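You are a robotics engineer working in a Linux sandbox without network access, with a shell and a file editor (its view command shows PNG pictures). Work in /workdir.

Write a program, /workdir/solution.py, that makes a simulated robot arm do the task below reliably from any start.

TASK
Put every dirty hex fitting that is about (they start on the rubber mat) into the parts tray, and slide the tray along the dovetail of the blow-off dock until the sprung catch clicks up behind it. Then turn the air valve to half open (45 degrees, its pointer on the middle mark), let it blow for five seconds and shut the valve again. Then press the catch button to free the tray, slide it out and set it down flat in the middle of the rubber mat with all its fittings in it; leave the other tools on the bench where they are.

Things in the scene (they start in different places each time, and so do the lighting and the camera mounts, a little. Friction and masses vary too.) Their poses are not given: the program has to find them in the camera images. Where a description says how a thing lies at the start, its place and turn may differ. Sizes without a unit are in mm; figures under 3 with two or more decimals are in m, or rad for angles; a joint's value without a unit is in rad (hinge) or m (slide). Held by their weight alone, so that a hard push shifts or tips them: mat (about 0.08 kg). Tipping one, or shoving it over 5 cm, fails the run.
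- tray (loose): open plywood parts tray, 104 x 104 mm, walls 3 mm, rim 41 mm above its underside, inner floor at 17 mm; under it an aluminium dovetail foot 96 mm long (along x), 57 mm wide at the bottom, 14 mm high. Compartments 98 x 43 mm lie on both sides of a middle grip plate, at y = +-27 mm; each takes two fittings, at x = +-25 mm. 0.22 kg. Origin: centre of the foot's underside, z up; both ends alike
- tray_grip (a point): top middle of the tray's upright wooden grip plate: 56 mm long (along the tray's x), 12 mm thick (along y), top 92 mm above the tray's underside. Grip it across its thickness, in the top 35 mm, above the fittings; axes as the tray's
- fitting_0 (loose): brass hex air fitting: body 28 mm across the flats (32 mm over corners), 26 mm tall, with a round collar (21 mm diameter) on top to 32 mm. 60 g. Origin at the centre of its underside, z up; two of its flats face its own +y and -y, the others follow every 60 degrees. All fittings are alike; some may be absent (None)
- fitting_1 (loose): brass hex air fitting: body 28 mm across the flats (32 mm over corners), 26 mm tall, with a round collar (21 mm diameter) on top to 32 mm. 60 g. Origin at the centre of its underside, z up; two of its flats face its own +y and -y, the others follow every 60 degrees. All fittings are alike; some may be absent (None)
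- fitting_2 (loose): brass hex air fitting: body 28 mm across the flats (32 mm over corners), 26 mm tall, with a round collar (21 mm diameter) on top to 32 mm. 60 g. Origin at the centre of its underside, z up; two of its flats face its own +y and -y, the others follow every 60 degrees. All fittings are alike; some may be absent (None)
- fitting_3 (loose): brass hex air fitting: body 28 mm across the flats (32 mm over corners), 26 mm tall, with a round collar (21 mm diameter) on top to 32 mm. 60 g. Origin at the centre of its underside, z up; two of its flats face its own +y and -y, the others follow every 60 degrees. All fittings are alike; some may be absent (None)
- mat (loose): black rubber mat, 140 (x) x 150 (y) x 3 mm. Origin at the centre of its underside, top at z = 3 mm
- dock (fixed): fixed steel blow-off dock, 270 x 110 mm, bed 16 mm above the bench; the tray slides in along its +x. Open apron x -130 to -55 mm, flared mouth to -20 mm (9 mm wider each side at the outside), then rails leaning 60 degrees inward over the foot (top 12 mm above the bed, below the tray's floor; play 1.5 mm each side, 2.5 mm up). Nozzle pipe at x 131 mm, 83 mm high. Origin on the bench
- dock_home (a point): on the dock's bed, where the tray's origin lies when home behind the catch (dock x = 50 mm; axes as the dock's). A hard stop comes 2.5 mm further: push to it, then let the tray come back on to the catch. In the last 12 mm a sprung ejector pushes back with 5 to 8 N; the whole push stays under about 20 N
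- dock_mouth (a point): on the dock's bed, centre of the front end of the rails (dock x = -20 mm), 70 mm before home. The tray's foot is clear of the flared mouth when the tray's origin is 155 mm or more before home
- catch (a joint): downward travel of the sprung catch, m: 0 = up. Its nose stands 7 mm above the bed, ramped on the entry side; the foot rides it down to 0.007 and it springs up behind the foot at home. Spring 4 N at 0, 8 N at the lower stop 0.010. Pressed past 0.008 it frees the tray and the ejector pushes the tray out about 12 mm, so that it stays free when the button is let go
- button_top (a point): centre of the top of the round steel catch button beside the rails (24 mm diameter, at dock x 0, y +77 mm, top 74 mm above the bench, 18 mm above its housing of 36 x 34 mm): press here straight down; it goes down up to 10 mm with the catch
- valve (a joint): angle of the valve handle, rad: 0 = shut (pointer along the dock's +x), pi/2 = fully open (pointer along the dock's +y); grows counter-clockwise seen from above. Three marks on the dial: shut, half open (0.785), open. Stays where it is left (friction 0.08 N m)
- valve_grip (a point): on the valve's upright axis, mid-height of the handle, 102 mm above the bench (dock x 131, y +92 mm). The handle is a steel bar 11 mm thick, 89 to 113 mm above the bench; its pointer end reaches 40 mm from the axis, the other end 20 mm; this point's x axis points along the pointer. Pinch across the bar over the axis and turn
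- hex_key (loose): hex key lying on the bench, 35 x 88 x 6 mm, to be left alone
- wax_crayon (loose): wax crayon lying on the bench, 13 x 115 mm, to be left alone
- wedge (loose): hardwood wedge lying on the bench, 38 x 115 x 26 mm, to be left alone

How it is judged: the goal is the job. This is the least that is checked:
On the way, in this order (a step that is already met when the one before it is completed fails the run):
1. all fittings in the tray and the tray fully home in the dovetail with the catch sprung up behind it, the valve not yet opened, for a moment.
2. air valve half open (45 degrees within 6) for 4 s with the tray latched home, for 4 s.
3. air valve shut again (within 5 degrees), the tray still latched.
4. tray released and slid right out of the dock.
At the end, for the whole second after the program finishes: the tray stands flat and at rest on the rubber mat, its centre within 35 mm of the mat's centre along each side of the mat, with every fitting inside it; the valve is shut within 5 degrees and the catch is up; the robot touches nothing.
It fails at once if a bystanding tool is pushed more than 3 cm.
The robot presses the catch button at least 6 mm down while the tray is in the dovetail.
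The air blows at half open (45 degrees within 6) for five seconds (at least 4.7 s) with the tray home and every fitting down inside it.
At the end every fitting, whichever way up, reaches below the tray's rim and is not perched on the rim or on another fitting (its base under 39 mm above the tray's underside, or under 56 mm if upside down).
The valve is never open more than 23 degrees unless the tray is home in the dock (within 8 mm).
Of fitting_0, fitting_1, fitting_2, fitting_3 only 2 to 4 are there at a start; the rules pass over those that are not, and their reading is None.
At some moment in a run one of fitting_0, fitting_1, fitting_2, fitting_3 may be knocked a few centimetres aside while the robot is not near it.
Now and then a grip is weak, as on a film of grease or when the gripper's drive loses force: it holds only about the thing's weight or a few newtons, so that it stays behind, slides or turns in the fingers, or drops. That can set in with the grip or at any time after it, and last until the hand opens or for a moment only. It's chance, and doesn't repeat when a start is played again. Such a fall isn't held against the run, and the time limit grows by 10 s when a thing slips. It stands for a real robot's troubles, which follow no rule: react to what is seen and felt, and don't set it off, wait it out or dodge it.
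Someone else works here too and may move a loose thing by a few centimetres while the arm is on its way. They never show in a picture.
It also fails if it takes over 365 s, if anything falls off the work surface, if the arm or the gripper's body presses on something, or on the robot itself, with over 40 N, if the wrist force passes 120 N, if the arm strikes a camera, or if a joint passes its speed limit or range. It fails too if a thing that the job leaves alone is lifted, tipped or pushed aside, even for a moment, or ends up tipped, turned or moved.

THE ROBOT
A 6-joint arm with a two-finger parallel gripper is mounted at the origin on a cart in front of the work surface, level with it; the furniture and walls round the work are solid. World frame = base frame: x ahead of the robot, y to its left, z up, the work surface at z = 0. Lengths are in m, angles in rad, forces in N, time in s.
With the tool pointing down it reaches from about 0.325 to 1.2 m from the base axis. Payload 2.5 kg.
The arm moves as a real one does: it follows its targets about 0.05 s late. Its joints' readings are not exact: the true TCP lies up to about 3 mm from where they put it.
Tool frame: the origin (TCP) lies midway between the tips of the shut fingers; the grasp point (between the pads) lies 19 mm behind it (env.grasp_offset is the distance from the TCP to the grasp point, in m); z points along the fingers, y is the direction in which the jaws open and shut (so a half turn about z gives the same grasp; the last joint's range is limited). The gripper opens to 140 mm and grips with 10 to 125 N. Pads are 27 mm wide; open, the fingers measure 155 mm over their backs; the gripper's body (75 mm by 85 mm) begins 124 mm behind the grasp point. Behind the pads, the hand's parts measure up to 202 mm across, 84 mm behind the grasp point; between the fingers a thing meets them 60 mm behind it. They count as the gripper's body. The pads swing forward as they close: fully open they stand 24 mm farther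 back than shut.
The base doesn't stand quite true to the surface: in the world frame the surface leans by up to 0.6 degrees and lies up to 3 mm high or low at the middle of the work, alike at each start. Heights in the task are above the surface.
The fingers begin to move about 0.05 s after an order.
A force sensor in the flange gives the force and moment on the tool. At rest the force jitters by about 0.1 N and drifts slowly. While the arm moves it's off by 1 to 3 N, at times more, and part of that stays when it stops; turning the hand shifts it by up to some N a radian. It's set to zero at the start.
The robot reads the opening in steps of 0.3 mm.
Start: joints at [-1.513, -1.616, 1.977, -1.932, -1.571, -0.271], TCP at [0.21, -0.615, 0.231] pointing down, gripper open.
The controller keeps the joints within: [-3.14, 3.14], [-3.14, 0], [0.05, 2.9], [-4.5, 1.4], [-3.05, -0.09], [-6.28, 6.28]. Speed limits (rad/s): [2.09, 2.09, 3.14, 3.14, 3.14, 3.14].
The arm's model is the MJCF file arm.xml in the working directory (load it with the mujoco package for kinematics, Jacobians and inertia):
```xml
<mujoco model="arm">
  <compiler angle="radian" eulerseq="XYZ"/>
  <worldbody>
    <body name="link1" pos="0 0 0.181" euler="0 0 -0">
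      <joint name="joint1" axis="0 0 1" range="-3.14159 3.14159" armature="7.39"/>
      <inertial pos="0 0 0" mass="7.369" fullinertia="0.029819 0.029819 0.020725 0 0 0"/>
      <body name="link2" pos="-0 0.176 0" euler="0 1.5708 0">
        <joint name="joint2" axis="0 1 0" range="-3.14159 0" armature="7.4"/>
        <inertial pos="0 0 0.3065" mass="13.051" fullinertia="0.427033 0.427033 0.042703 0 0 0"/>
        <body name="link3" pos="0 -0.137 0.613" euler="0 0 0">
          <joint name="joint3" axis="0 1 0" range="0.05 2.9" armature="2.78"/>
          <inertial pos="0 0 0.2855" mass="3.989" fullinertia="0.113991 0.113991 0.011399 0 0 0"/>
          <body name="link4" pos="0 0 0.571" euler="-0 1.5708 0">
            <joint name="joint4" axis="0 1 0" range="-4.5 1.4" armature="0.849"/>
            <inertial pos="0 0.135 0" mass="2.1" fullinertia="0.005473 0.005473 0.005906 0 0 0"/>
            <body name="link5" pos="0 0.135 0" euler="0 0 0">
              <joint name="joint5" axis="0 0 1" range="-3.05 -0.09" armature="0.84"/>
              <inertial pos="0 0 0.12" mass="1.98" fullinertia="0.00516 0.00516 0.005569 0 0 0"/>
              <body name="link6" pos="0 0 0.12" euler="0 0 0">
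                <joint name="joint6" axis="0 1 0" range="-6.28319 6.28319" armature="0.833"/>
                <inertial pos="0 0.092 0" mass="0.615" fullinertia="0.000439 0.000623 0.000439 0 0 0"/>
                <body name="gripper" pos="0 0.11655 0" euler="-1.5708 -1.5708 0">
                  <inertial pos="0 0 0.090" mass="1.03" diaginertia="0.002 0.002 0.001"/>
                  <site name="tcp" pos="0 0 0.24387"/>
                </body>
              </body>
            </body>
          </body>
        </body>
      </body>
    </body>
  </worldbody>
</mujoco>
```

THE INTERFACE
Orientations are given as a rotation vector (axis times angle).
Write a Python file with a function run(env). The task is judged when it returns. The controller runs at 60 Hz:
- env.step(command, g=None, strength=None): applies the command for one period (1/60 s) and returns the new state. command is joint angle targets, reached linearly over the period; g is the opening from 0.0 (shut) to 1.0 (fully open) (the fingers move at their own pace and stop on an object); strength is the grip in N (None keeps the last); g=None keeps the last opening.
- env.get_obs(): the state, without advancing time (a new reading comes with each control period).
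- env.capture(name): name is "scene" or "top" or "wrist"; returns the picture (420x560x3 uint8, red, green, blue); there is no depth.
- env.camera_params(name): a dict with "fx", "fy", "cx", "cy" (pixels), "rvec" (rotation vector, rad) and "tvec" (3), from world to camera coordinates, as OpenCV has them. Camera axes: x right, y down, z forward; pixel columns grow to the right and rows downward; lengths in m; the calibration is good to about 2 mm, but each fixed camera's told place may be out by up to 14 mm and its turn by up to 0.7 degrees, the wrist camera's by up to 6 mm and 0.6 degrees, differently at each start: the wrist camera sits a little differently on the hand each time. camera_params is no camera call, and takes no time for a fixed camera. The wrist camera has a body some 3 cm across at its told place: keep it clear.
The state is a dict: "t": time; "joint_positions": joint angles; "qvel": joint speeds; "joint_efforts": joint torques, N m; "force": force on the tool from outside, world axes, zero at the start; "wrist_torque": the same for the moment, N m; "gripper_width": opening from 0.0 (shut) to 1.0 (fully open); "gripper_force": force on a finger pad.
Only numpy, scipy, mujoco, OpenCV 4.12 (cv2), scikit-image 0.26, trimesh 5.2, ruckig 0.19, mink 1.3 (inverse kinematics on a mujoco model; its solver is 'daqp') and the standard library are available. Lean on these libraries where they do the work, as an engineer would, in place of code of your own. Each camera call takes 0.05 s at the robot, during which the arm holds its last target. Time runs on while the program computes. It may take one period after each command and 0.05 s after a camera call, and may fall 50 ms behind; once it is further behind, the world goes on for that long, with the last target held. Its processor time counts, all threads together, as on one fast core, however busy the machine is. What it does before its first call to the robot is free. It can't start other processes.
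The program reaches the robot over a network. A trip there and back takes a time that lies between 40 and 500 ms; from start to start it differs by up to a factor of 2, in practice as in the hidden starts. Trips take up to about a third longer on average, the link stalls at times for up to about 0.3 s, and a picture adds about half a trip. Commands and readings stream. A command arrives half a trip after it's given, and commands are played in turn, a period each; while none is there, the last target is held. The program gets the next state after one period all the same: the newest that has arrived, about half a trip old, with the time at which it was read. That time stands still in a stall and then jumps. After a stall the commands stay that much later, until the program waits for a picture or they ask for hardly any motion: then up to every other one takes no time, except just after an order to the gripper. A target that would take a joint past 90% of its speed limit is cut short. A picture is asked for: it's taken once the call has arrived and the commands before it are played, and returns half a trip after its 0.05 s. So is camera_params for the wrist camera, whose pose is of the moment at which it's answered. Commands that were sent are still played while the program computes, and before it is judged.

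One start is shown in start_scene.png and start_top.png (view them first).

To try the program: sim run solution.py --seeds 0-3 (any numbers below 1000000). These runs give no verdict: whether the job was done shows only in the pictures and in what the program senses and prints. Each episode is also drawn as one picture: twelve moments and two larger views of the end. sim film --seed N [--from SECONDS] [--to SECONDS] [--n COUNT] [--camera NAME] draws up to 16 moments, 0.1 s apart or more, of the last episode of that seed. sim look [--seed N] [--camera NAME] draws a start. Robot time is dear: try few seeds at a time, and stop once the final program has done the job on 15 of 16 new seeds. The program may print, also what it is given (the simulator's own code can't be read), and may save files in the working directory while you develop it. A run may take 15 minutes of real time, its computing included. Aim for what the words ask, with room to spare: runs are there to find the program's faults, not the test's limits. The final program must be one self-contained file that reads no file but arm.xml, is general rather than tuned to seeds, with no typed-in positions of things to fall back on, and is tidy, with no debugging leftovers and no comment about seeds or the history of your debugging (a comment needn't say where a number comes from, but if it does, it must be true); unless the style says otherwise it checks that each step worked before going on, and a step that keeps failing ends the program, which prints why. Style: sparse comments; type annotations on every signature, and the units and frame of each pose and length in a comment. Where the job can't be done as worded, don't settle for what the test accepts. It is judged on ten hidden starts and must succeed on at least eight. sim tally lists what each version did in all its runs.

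```bash
cd /workdir; ls -la; cat arm.xml | head -5; sim --help; nproc; python -V
```

View /workdir/start_scene.png

View /workdir/start_top.png

```text
total 780
drwxr-xr-x  3 agent agent   4096 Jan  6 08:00 .
drwxr-xr-x 23 root  root    4096 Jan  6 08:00 ..
-rw-r--r--  1 agent agent   1916 Jan  1  1970 arm.xml
drwxr-xr-x  2 agent agent   4096 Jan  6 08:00 pics
-rw-r--r--  1 agent agent 409478 Jan  1  1970 start_scene.png
-rw-r--r--  1 agent agent 371555 Jan  1  1970 start_top.png
<mujoco model="arm">
  <compiler angle="radian" eulerseq="XYZ"/>
  <worldbody>
    <body name="link1" pos="0 0 0.181" euler="0 0 -0">
      <joint name="joint1" axis="0 0 1" range="-3.14159 3.14159" armature="7.39"/>
usage: sim [-h] {run,look,film,tally} ...

positional arguments:
  {run,look,film,tally}

options:
  -h, --help            show this help message and exit
4
Python 3.13.15
```

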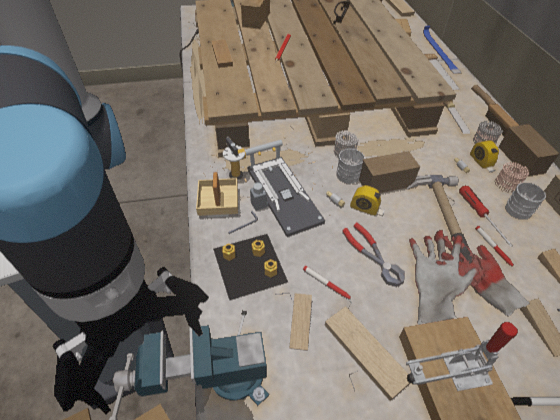

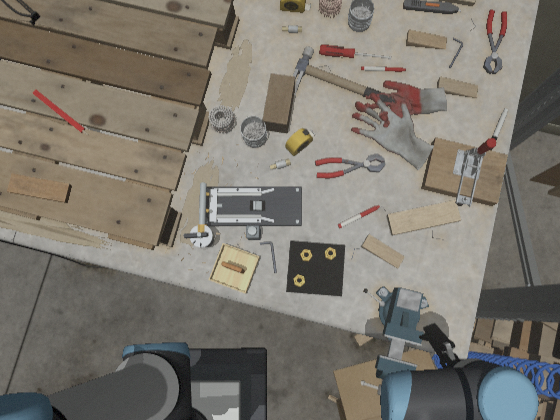

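```bash
cd /workdir; for c in run look film tally; do sim $c --help; done; ls pics; sim tally; pip list 2>/dev/null
```

```text
usage: sim run [-h] [--seeds SEEDS] [--film] program

positional arguments:
  program

options:
  -h, --help     show this help message and exit
  --seeds SEEDS
  --film
usage: sim look [-h] [--seed SEED] [--camera CAMERA]

options:
  -h, --help       show this help message and exit
  --seed SEED
  --camera CAMERA
usage: sim film [-h] [--seed SEED] [--from START] [--to STOP] [--n N]
                [--camera CAMERA]

options:
  -h, --help       show this help message and exit
  --seed SEED
  --from START
  --to STOP
  --n N
  --camera CAMERA
usage: sim tally [-h] [program]

positional arguments:
  program

options:
  -h, --help  show this help message and exit
no runs yet
```

```bash
cd /workdir; for s in 0 1 2 3 4 5; do sim look --seed $s; done; sim look --seed 0 --camera wrist; ls pics; python -c "
import cv2,mujoco,mink,ruckig,scipy;print(mujoco.__version__, scipy.__version__)"
```

```text
picture: /workdir/pics/look_1.png
picture: /workdir/pics/look_2.png
picture: /workdir/pics/look_3.png
picture: /workdir/pics/look_4.png
picture: /workdir/pics/look_5.png
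picture: /workdir/pics/look_6.png
picture: /workdir/pics/look_7.png
look_1.png
look_2.png
look_3.png
look_4.png
look_5.png
look_6.png
look_7.png
3.10.0 1.16.1
```

```bash
cd /workdir; python -c "
import cv2,numpy as np
ims=[cv2.imread(f'pics/look_{i}.png') for i in range(1,8)]
print([i.shape for i in ims])
"
```

View /workdir/pics/look_1.png

View /workdir/pics/look_7.png

```text
[(420, 560, 3), (420, 560, 3), (420, 560, 3), (420, 560, 3), (420, 560, 3), (420, 560, 3), (420, 560, 3)]
```

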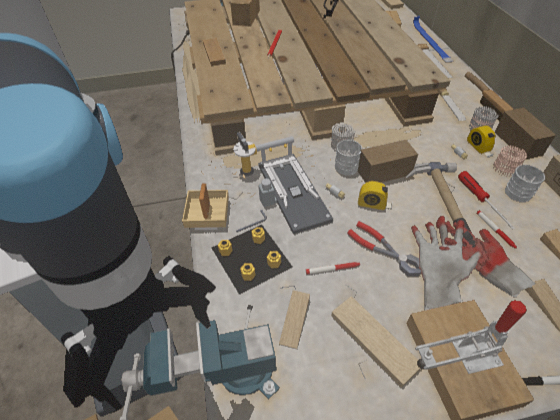

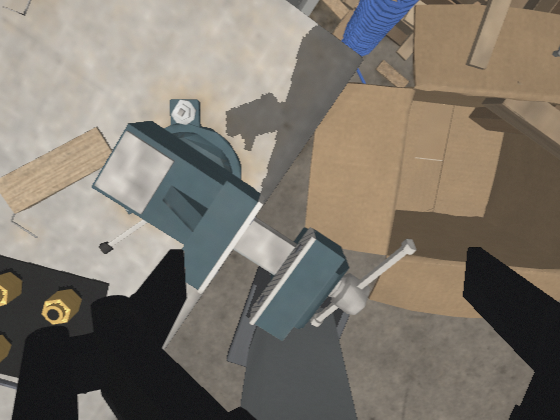

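```bash
cd /workdir; for s in 0 1 2 3 4 5 6 7 8 9 10 11; do sim look --seed $s --camera top; done >/dev/null; python -c "
import cv2,numpy as np
ims=[cv2.resize(cv2.imread(f'pics/look_{i}.png')[130:340,140:420],None,fx=1.7,fy=1.7,interpolation=cv2.INTER_CUBIC) for i in range(8,20)]
cv2.imwrite('m.png',np.vstack([np.hstack(ims[i:i+4]) for i in (0,4,8)]))
"
```

View /workdir/m.png

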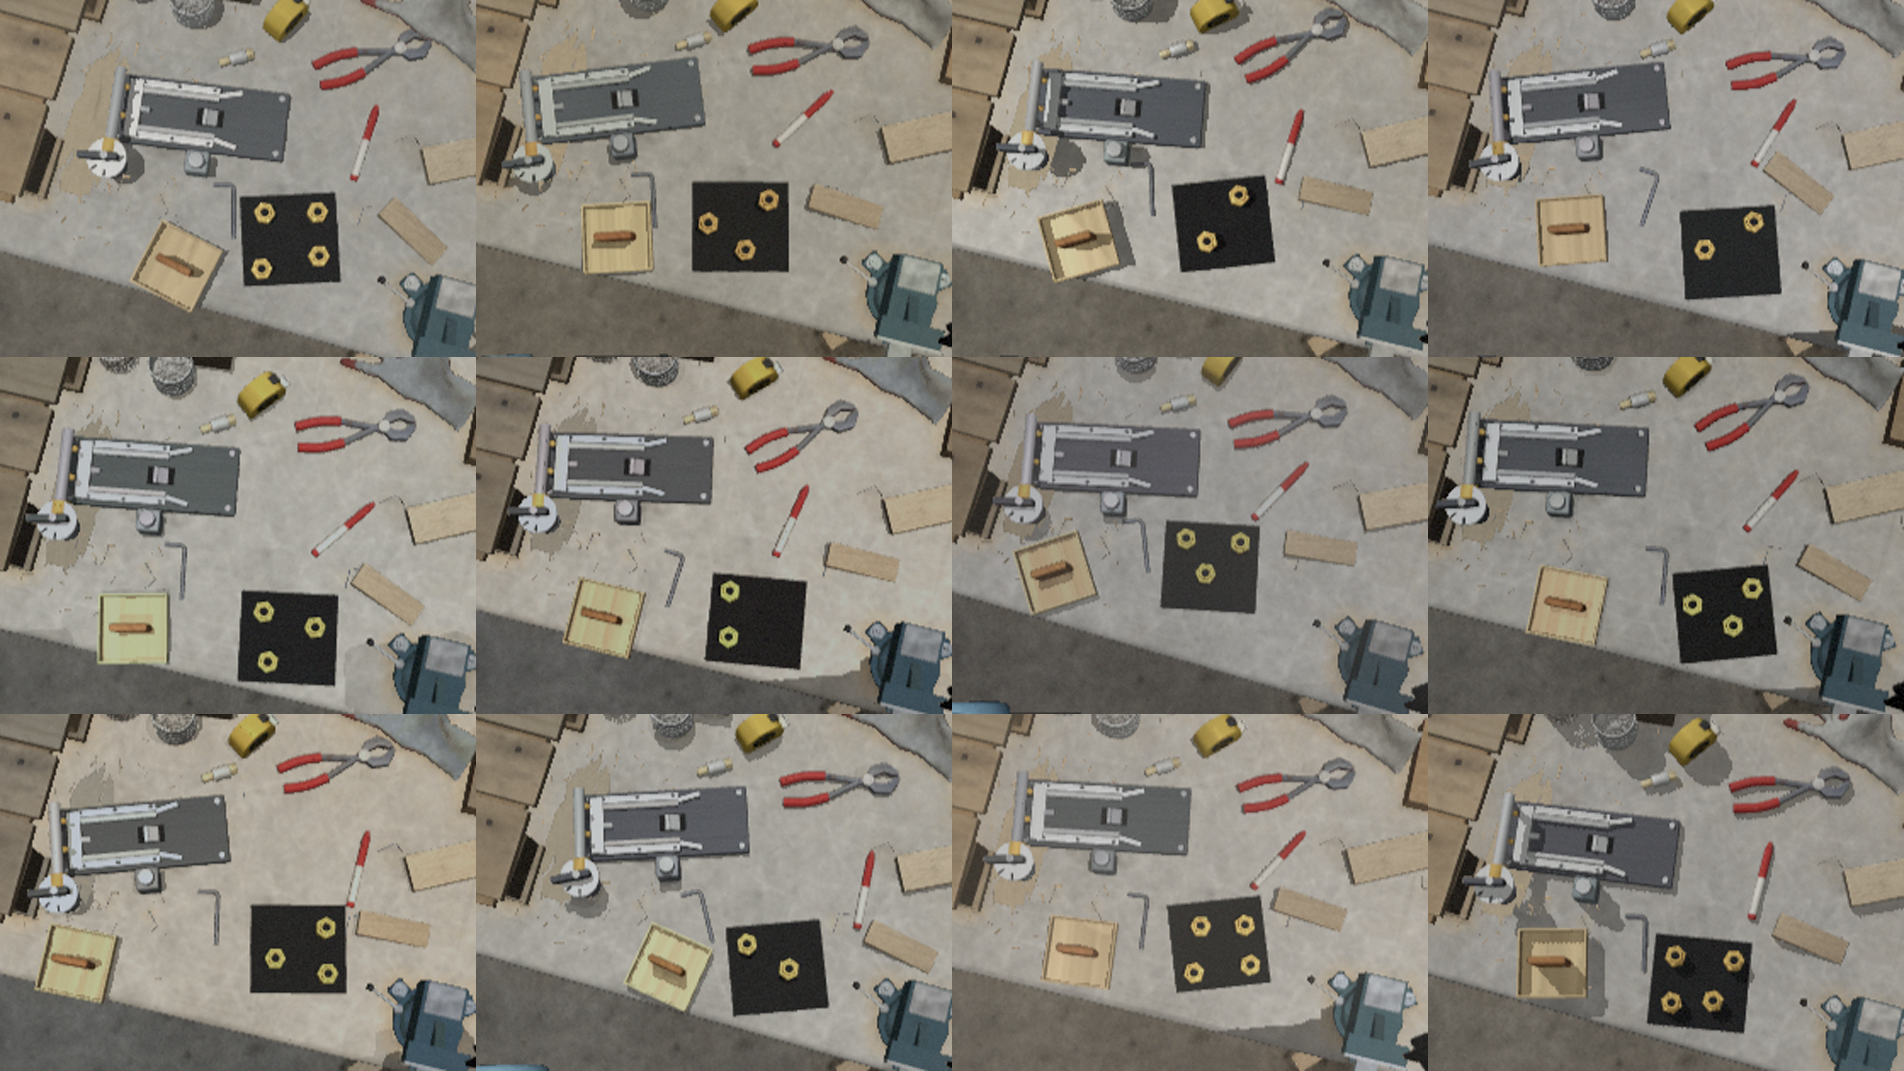

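```bash
cd /workdir; mkdir -p d; cat > probe0.py <<'E'
import numpy as np, mujoco, cv2, pickle,time
from scipy.spatial.transform import Rotation as R
np.set_printoptions(precision=4,suppress=True)
def run(env):
    m=mujoco.MjModel.from_xml_path('arm.xml'); d=mujoco.MjData(m)
    o=env.get_obs(); print(o, env.grasp_offset, [a for a in dir(env) if a[0]!='_'])
    d.qpos[:]=o['joint_positions']; mujoco.mj_kinematics(m,d)
    Rt=d.site_xmat[0].reshape(3,3); pt=d.site_xpos[0]; print(pt,Rt)
    out={}
    for n in ('scene','top','wrist'):
        p=env.camera_params(n); im=env.capture(n); out[n]=(p,im)
        Rc=R.from_rotvec(p['rvec']).as_matrix(); c=-Rc.T@np.array(p['tvec'])
        print(n,p,c,Rc.T, env.get_obs()['t'])
    print(Rt.T@(c-pt), Rt.T@Rc.T)
    pickle.dump(out,open('d/p0.pkl','wb'))
    q=o['joint_positions']
    for i in range(30): 
        o=env.step(q); print(round(o['t'],3),end=' ')
E
sim run probe0.py --seeds 0
```

```text
seed 0: ran (4.46 s)
  peaks (forces smoothed over 0.04 s; joint_speed as a share of its limit): {'wrist_N': 0.04, 'joint_speed': 0.0}
  printed:
    {'t': 0.0, 'joint_positions': array([-1.513 , -1.6163,  1.9774, -1.9319, -1.5708, -0.2711]), 'qvel': array([ 0.0008, -0.0005, -0.0012, -0.0008, -0.0013, -0.0001]), 'joint_efforts': array([  0.4144, -40.822 , -44.5314,  -4.2714,   0.0007,   0.0105]), 'force': array([0., 0., 0.]), 'wrist_torque': array([-0.0001, -0.001 ,  0.0006]), 'gripper_force': 0.0, 'gripper_width': 0.9989642857142856} 0.0188 ['IKError', 'camera_params', 'capture', 'get_obs', 'grasp_offset', 'step']
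    [ 0.2099 -0.6152  0.2312] [[ 0.3229 -0.9464 -0.    ]
     [-0.9464 -0.3229  0.    ]
     [-0.     -0.     -1.    ]]
    scene {'fx': 404.5118943760351, 'fy': 404.5118943760351, 'cx': 278.4972549837502, 'cy': 212.1508633438071, 'rvec': array([ 2.3608, -0.5949,  0.1856]), 'tvec': array([-0.6236,  0.0418,  1.0543])} [ 0.265  -0.8845  0.8061] [[ 0.885  -0.3668  0.2867]
     [-0.4647 -0.6601  0.5901]
     [-0.0272 -0.6555 -0.7547]] 0.4917
    top {'fx': 520.9922658648833, 'fy': 520.9922658648833, 'cx': 288.5168017682939, 'cy': 222.83805519370634, 'rvec': array([ 2.1462, -2.1513,  0.1695]), 'tvec': array([-0.2967,  0.5756,  1.3184])} [ 0.3738 -0.2851  1.3916] [[-0.003  -0.989   0.1476]
     [-1.      0.0017 -0.0095]
     [ 0.0091 -0.1476 -0.989 ]] 1.1583
    wrist {'fx': 421.9369103661825, 'fy': 421.9369103661825, 'cx': 286.0723100830238, 'cy': 207.51113829000138, 'rvec': array([-0.5055,  3.041 ,  0.3584]), 'tvec': array([0.0171, 0.6027, 0.6122])} [ 0.2517 -0.6838  0.4554] [[-0.9462 -0.3147 -0.0749]
     [-0.3235  0.9203  0.22  ]
     [-0.0003  0.2324 -0.9726]] 2.2
    [ 0.0785 -0.0174 -0.2242] [[ 0.0006 -0.9726 -0.2324]
     [ 1.      0.0006 -0.0002]
     [ 0.0003 -0.2324  0.9726]]
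    2.217 2.233 2.25 2.267 2.283 2.4 2.417 2.433 2.45 2.458 2.467 2.483 2.5 2.517 2.533 2.55 2.567 2.583 2.6 2.617 2.633 2.658 2.675 2.692 2.708 2.725 2.742 2.758 2.775 2.792 
seed 0 drawn, picture: /workdir/pics/film_1_0.png
1 run
```

```bash
cd /workdir; cat > probe1.py <<'E'
import numpy as np, mujoco, cv2, pickle,time,mink,glob
from scipy.spatial.transform import Rotation as R
np.set_printoptions(precision=4,suppress=True)
m=mujoco.MjModel.from_xml_path('arm.xml'); cfg=mink.Configuration(m)
task=mink.FrameTask('tcp','site',1.0,1.0)
def down(y): return np.array([[np.cos(y),np.sin(y),0],[np.sin(y),-np.cos(y),0],[0,0,-1]])
def fk(q):
    cfg.update(q); return cfg.get_transform_frame_to_world('tcp','site').as_matrix()
def ik(p,y,q):
    cfg.update(q); task.set_target(mink.SE3.from_rotation_and_translation(mink.SO3.from_matrix(down(y)),np.array(p)))
    for i in range(3):
        cfg.integrate_inplace(mink.solve_ik(cfg,[task],1.0,'daqp',1e-9,limits=[]),1.0)
    return cfg.q
def run(env):
    o=env.get_obs(); S={'q':o['joint_positions'].copy()}
    T=fk(S['q']); S['p']=np.r_[T[:3,3],np.arctan2(T[1,0],T[0,0])]
    out=[]
    for n in ('top','scene'): out.append(dict(name=n,cam=env.camera_params(n),im=env.capture(n)))
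    def move(x,g=None):
        x=np.array(x,float); d=x-S['p']; n=int(60*max(np.linalg.norm(d[:3])/0.25,abs(d[3])/1.0,0.7))
        for i in range(1,n+1):
            s=i/n; s=s**3*(10-15*s+6*s*s); p=S['p']+s*d
            S['q']=ik(p[:3],p[3],S['q']); env.step(S['q'],g)
        S['p']=x
        for i in range(15): env.step(S['q'])
    def snap():
        im=env.capture('wrist'); c=env.camera_params('wrist'); o=env.step(S['q']); T=fk(o['joint_positions'])
        Rc=R.from_rotvec(c['rvec']).as_matrix(); pc=-Rc.T@c['tvec']
        print(round(o['t'],2),S['p'],T[:3,3]-S['p'][:3],T[:3,:3].T@(pc-T[:3,3]),R.from_matrix(T[:3,:3].T@Rc.T).as_rotvec(),o['force'],o['gripper_width'])
        out.append(dict(name='wrist',cam=c,im=im,T=T,o=o))
    h=np.pi/2
    move([.25,-.58,.3,-h])
    for x,g in [([.47,-.15,.2,-h],1),([.47,-.15,.1,-h],.4),([.47,.03,.15,-h],.4),([.62,.03,.15,-h],1),([.58,.1,.16,-h],1),([.62,.03,.17,0],1),([.62,-.0,.17,h],1),([.47,.0,.15,h],0),([.47,-.18,.12,h],1),([.47,-.15,.12,0],1)]:
        move(x,g); snap()
    pickle.dump(out,open(f'd/p1_{len(glob.glob("d/p1_*"))}.pkl','wb'))
E
sim run probe1.py --seeds 0
python -c "
import pickle,cv2,numpy as np
o=pickle.load(open('d/p1_0.pkl','rb'))
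ims=[v['im'][...,::-1] for v in o]
cv2.imwrite('m.png',np.vstack([np.hstack(ims[i:i+3]) for i in (0,3,6,9)]))
"
```

View /workdir/m.png

```text
seed 0: ran (28.62 s)
  peaks (forces smoothed over 0.04 s; joint_speed as a share of its limit): {'wrist_N': 10.19, 'joint_speed': 0.63}
  printed:
    5.38 [ 0.47   -0.15    0.2    -1.5708] [-0.  0. -0.] [ 0.0784 -0.0174 -0.2242] [-0.1839 -0.1843  1.5623] [ 1.3475 -0.8192  0.144 ] 0.9989642857142856
    7.5 [ 0.47   -0.15    0.1    -1.5708] [ 0. -0.  0.] [ 0.0784 -0.0174 -0.2242] [-0.1839 -0.1844  1.5623] [ 1.3255 -0.5053  0.1784] 0.3995857142857142
    9.62 [ 0.47    0.03    0.15   -1.5708] [-0.  0. -0.] [ 0.0784 -0.0174 -0.2242] [-0.1839 -0.1843  1.5623] [ 1.5364 -0.6862  0.0706] 0.3995857142857142
    11.7 [ 0.62    0.03    0.15   -1.5708] [-0. -0. -0.] [ 0.0784 -0.0174 -0.2242] [-0.1839 -0.1844  1.5623] [ 0.9387 -0.4852 -0.3299] 0.9989642857142856
    13.65 [ 0.58    0.1     0.16   -1.5708] [ 0. -0.  0.] [ 0.0784 -0.0174 -0.2242] [-0.1839 -0.1843  1.5623] [ 1.8564 -0.4009 -0.0869] 0.9989642857142856
    16.69 [0.62 0.03 0.17 0.  ] [ 0.  0. -0.] [ 0.0784 -0.0174 -0.2242] [-0.184  -0.1842  1.5623] [-5.3285 -1.5781 -0.3262] 0.9989642857142856
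    19.62 [ 0.62   -0.      0.17    1.5708] [-0.  0. -0.] [ 0.0784 -0.0174 -0.2242] [-0.184  -0.1843  1.5623] [-3.5374 -8.5877 -0.3701] 0.9989642857142856
    21.7 [0.47   0.     0.15   1.5708] [-0.  0. -0.] [ 0.0784 -0.0174 -0.2242] [-0.184  -0.1843  1.5623] [-3.4977 -9.2228 -0.1114] 0.0
    23.8 [ 0.47   -0.18    0.12    1.5708] [-0.  0. -0.] [ 0.0784 -0.0174 -0.2242] [-0.184  -0.1843  1.5623] [-3.5156 -9.1998  0.2378] 0.9989642857142856
    26.86 [ 0.47 -0.15  0.12  0.  ] [-0.  0.  0.] [ 0.0784 -0.0174 -0.2242] [-0.1839 -0.1843  1.5623] [-5.4064 -2.815   0.1308] 0.9989642857142856
seed 0 drawn, picture: /workdir/pics/film_2_0.png
1 run
```

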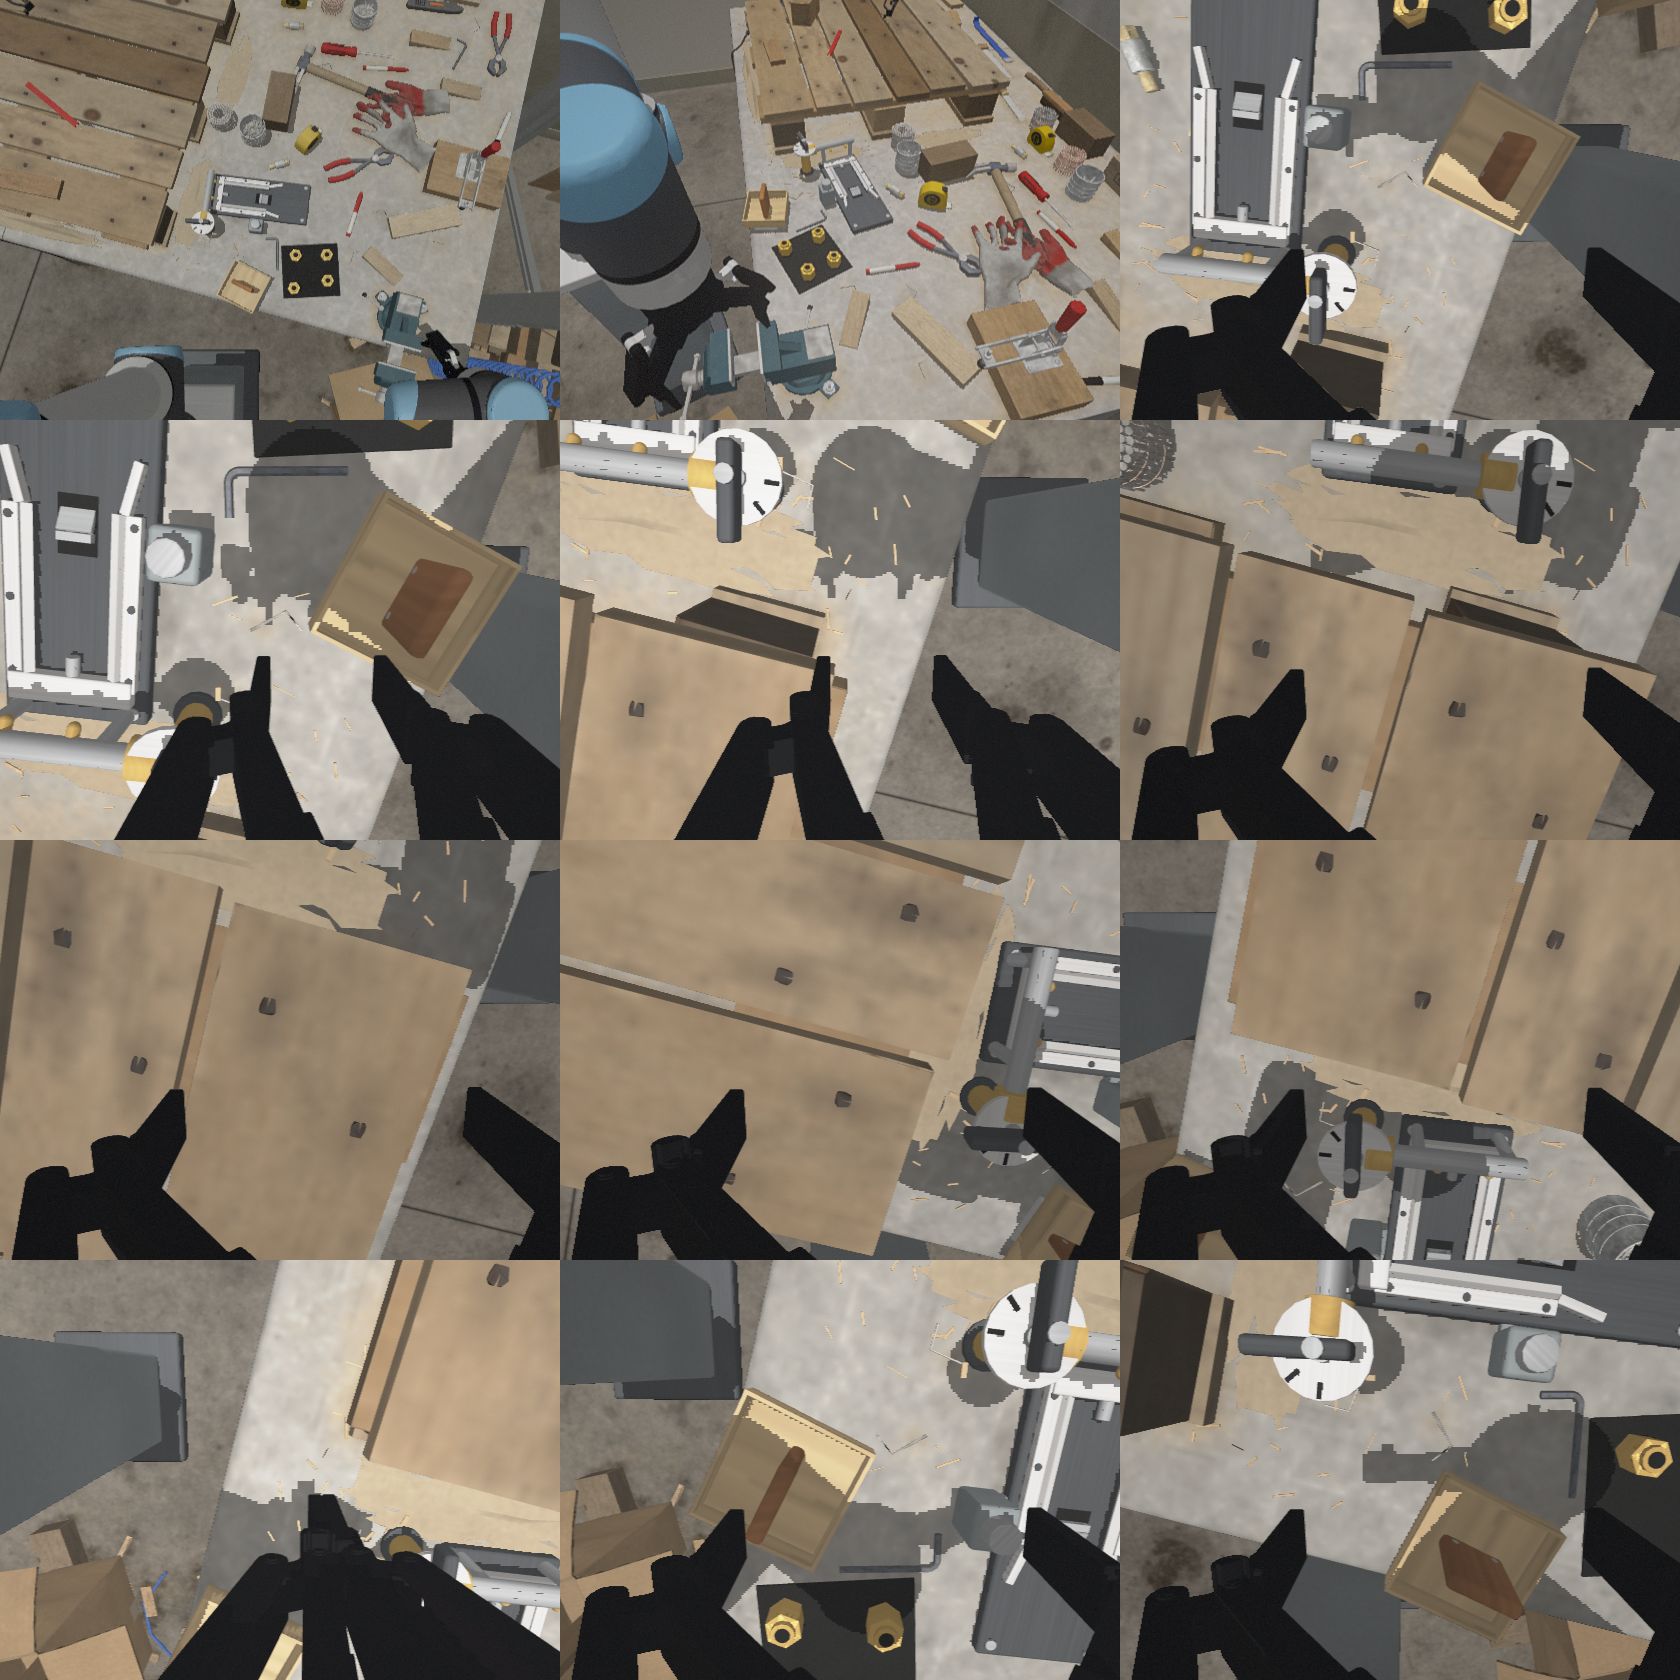

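```bash
cd /workdir; cat > u.py <<'E'
import numpy as np,cv2,pickle
from scipy.spatial.transform import Rotation as R
np.set_printoptions(precision=4,suppress=True,linewidth=150)
def KT(c):
    K=np.array([[c['fx'],0,c['cx']],[0,c['fy'],c['cy']],[0,0,1]]);T=np.eye(4);T[:3,:3]=R.from_rotvec(c['rvec']).as_matrix();T[:3,3]=c['tvec'];return K,T
def ortho(im,K,T,F,z,x0,x1,y0,y1,res):
    P=K@(T@F)[:3]
    A=np.array([[res,0,x0],[0,-res,y1],[0,0,z],[0,0,1]])
    return cv2.warpPerspective(im,P@A,(int((x1-x0)/res),int((y1-y0)/res)),flags=cv2.INTER_CUBIC|cv2.WARP_INVERSE_MAP)
E
python -c "
from u import *
o=pickle.load(open('d/p1_0.pkl','rb'))
K,T=KT(o[0]['cam'])
cv2.imwrite('m.png',ortho(o[0]['im'],K,T,np.eye(4),0.016,0.2,1.2,-.7,.3,.001)[...,::-1])
"
```

View /workdir/m.png

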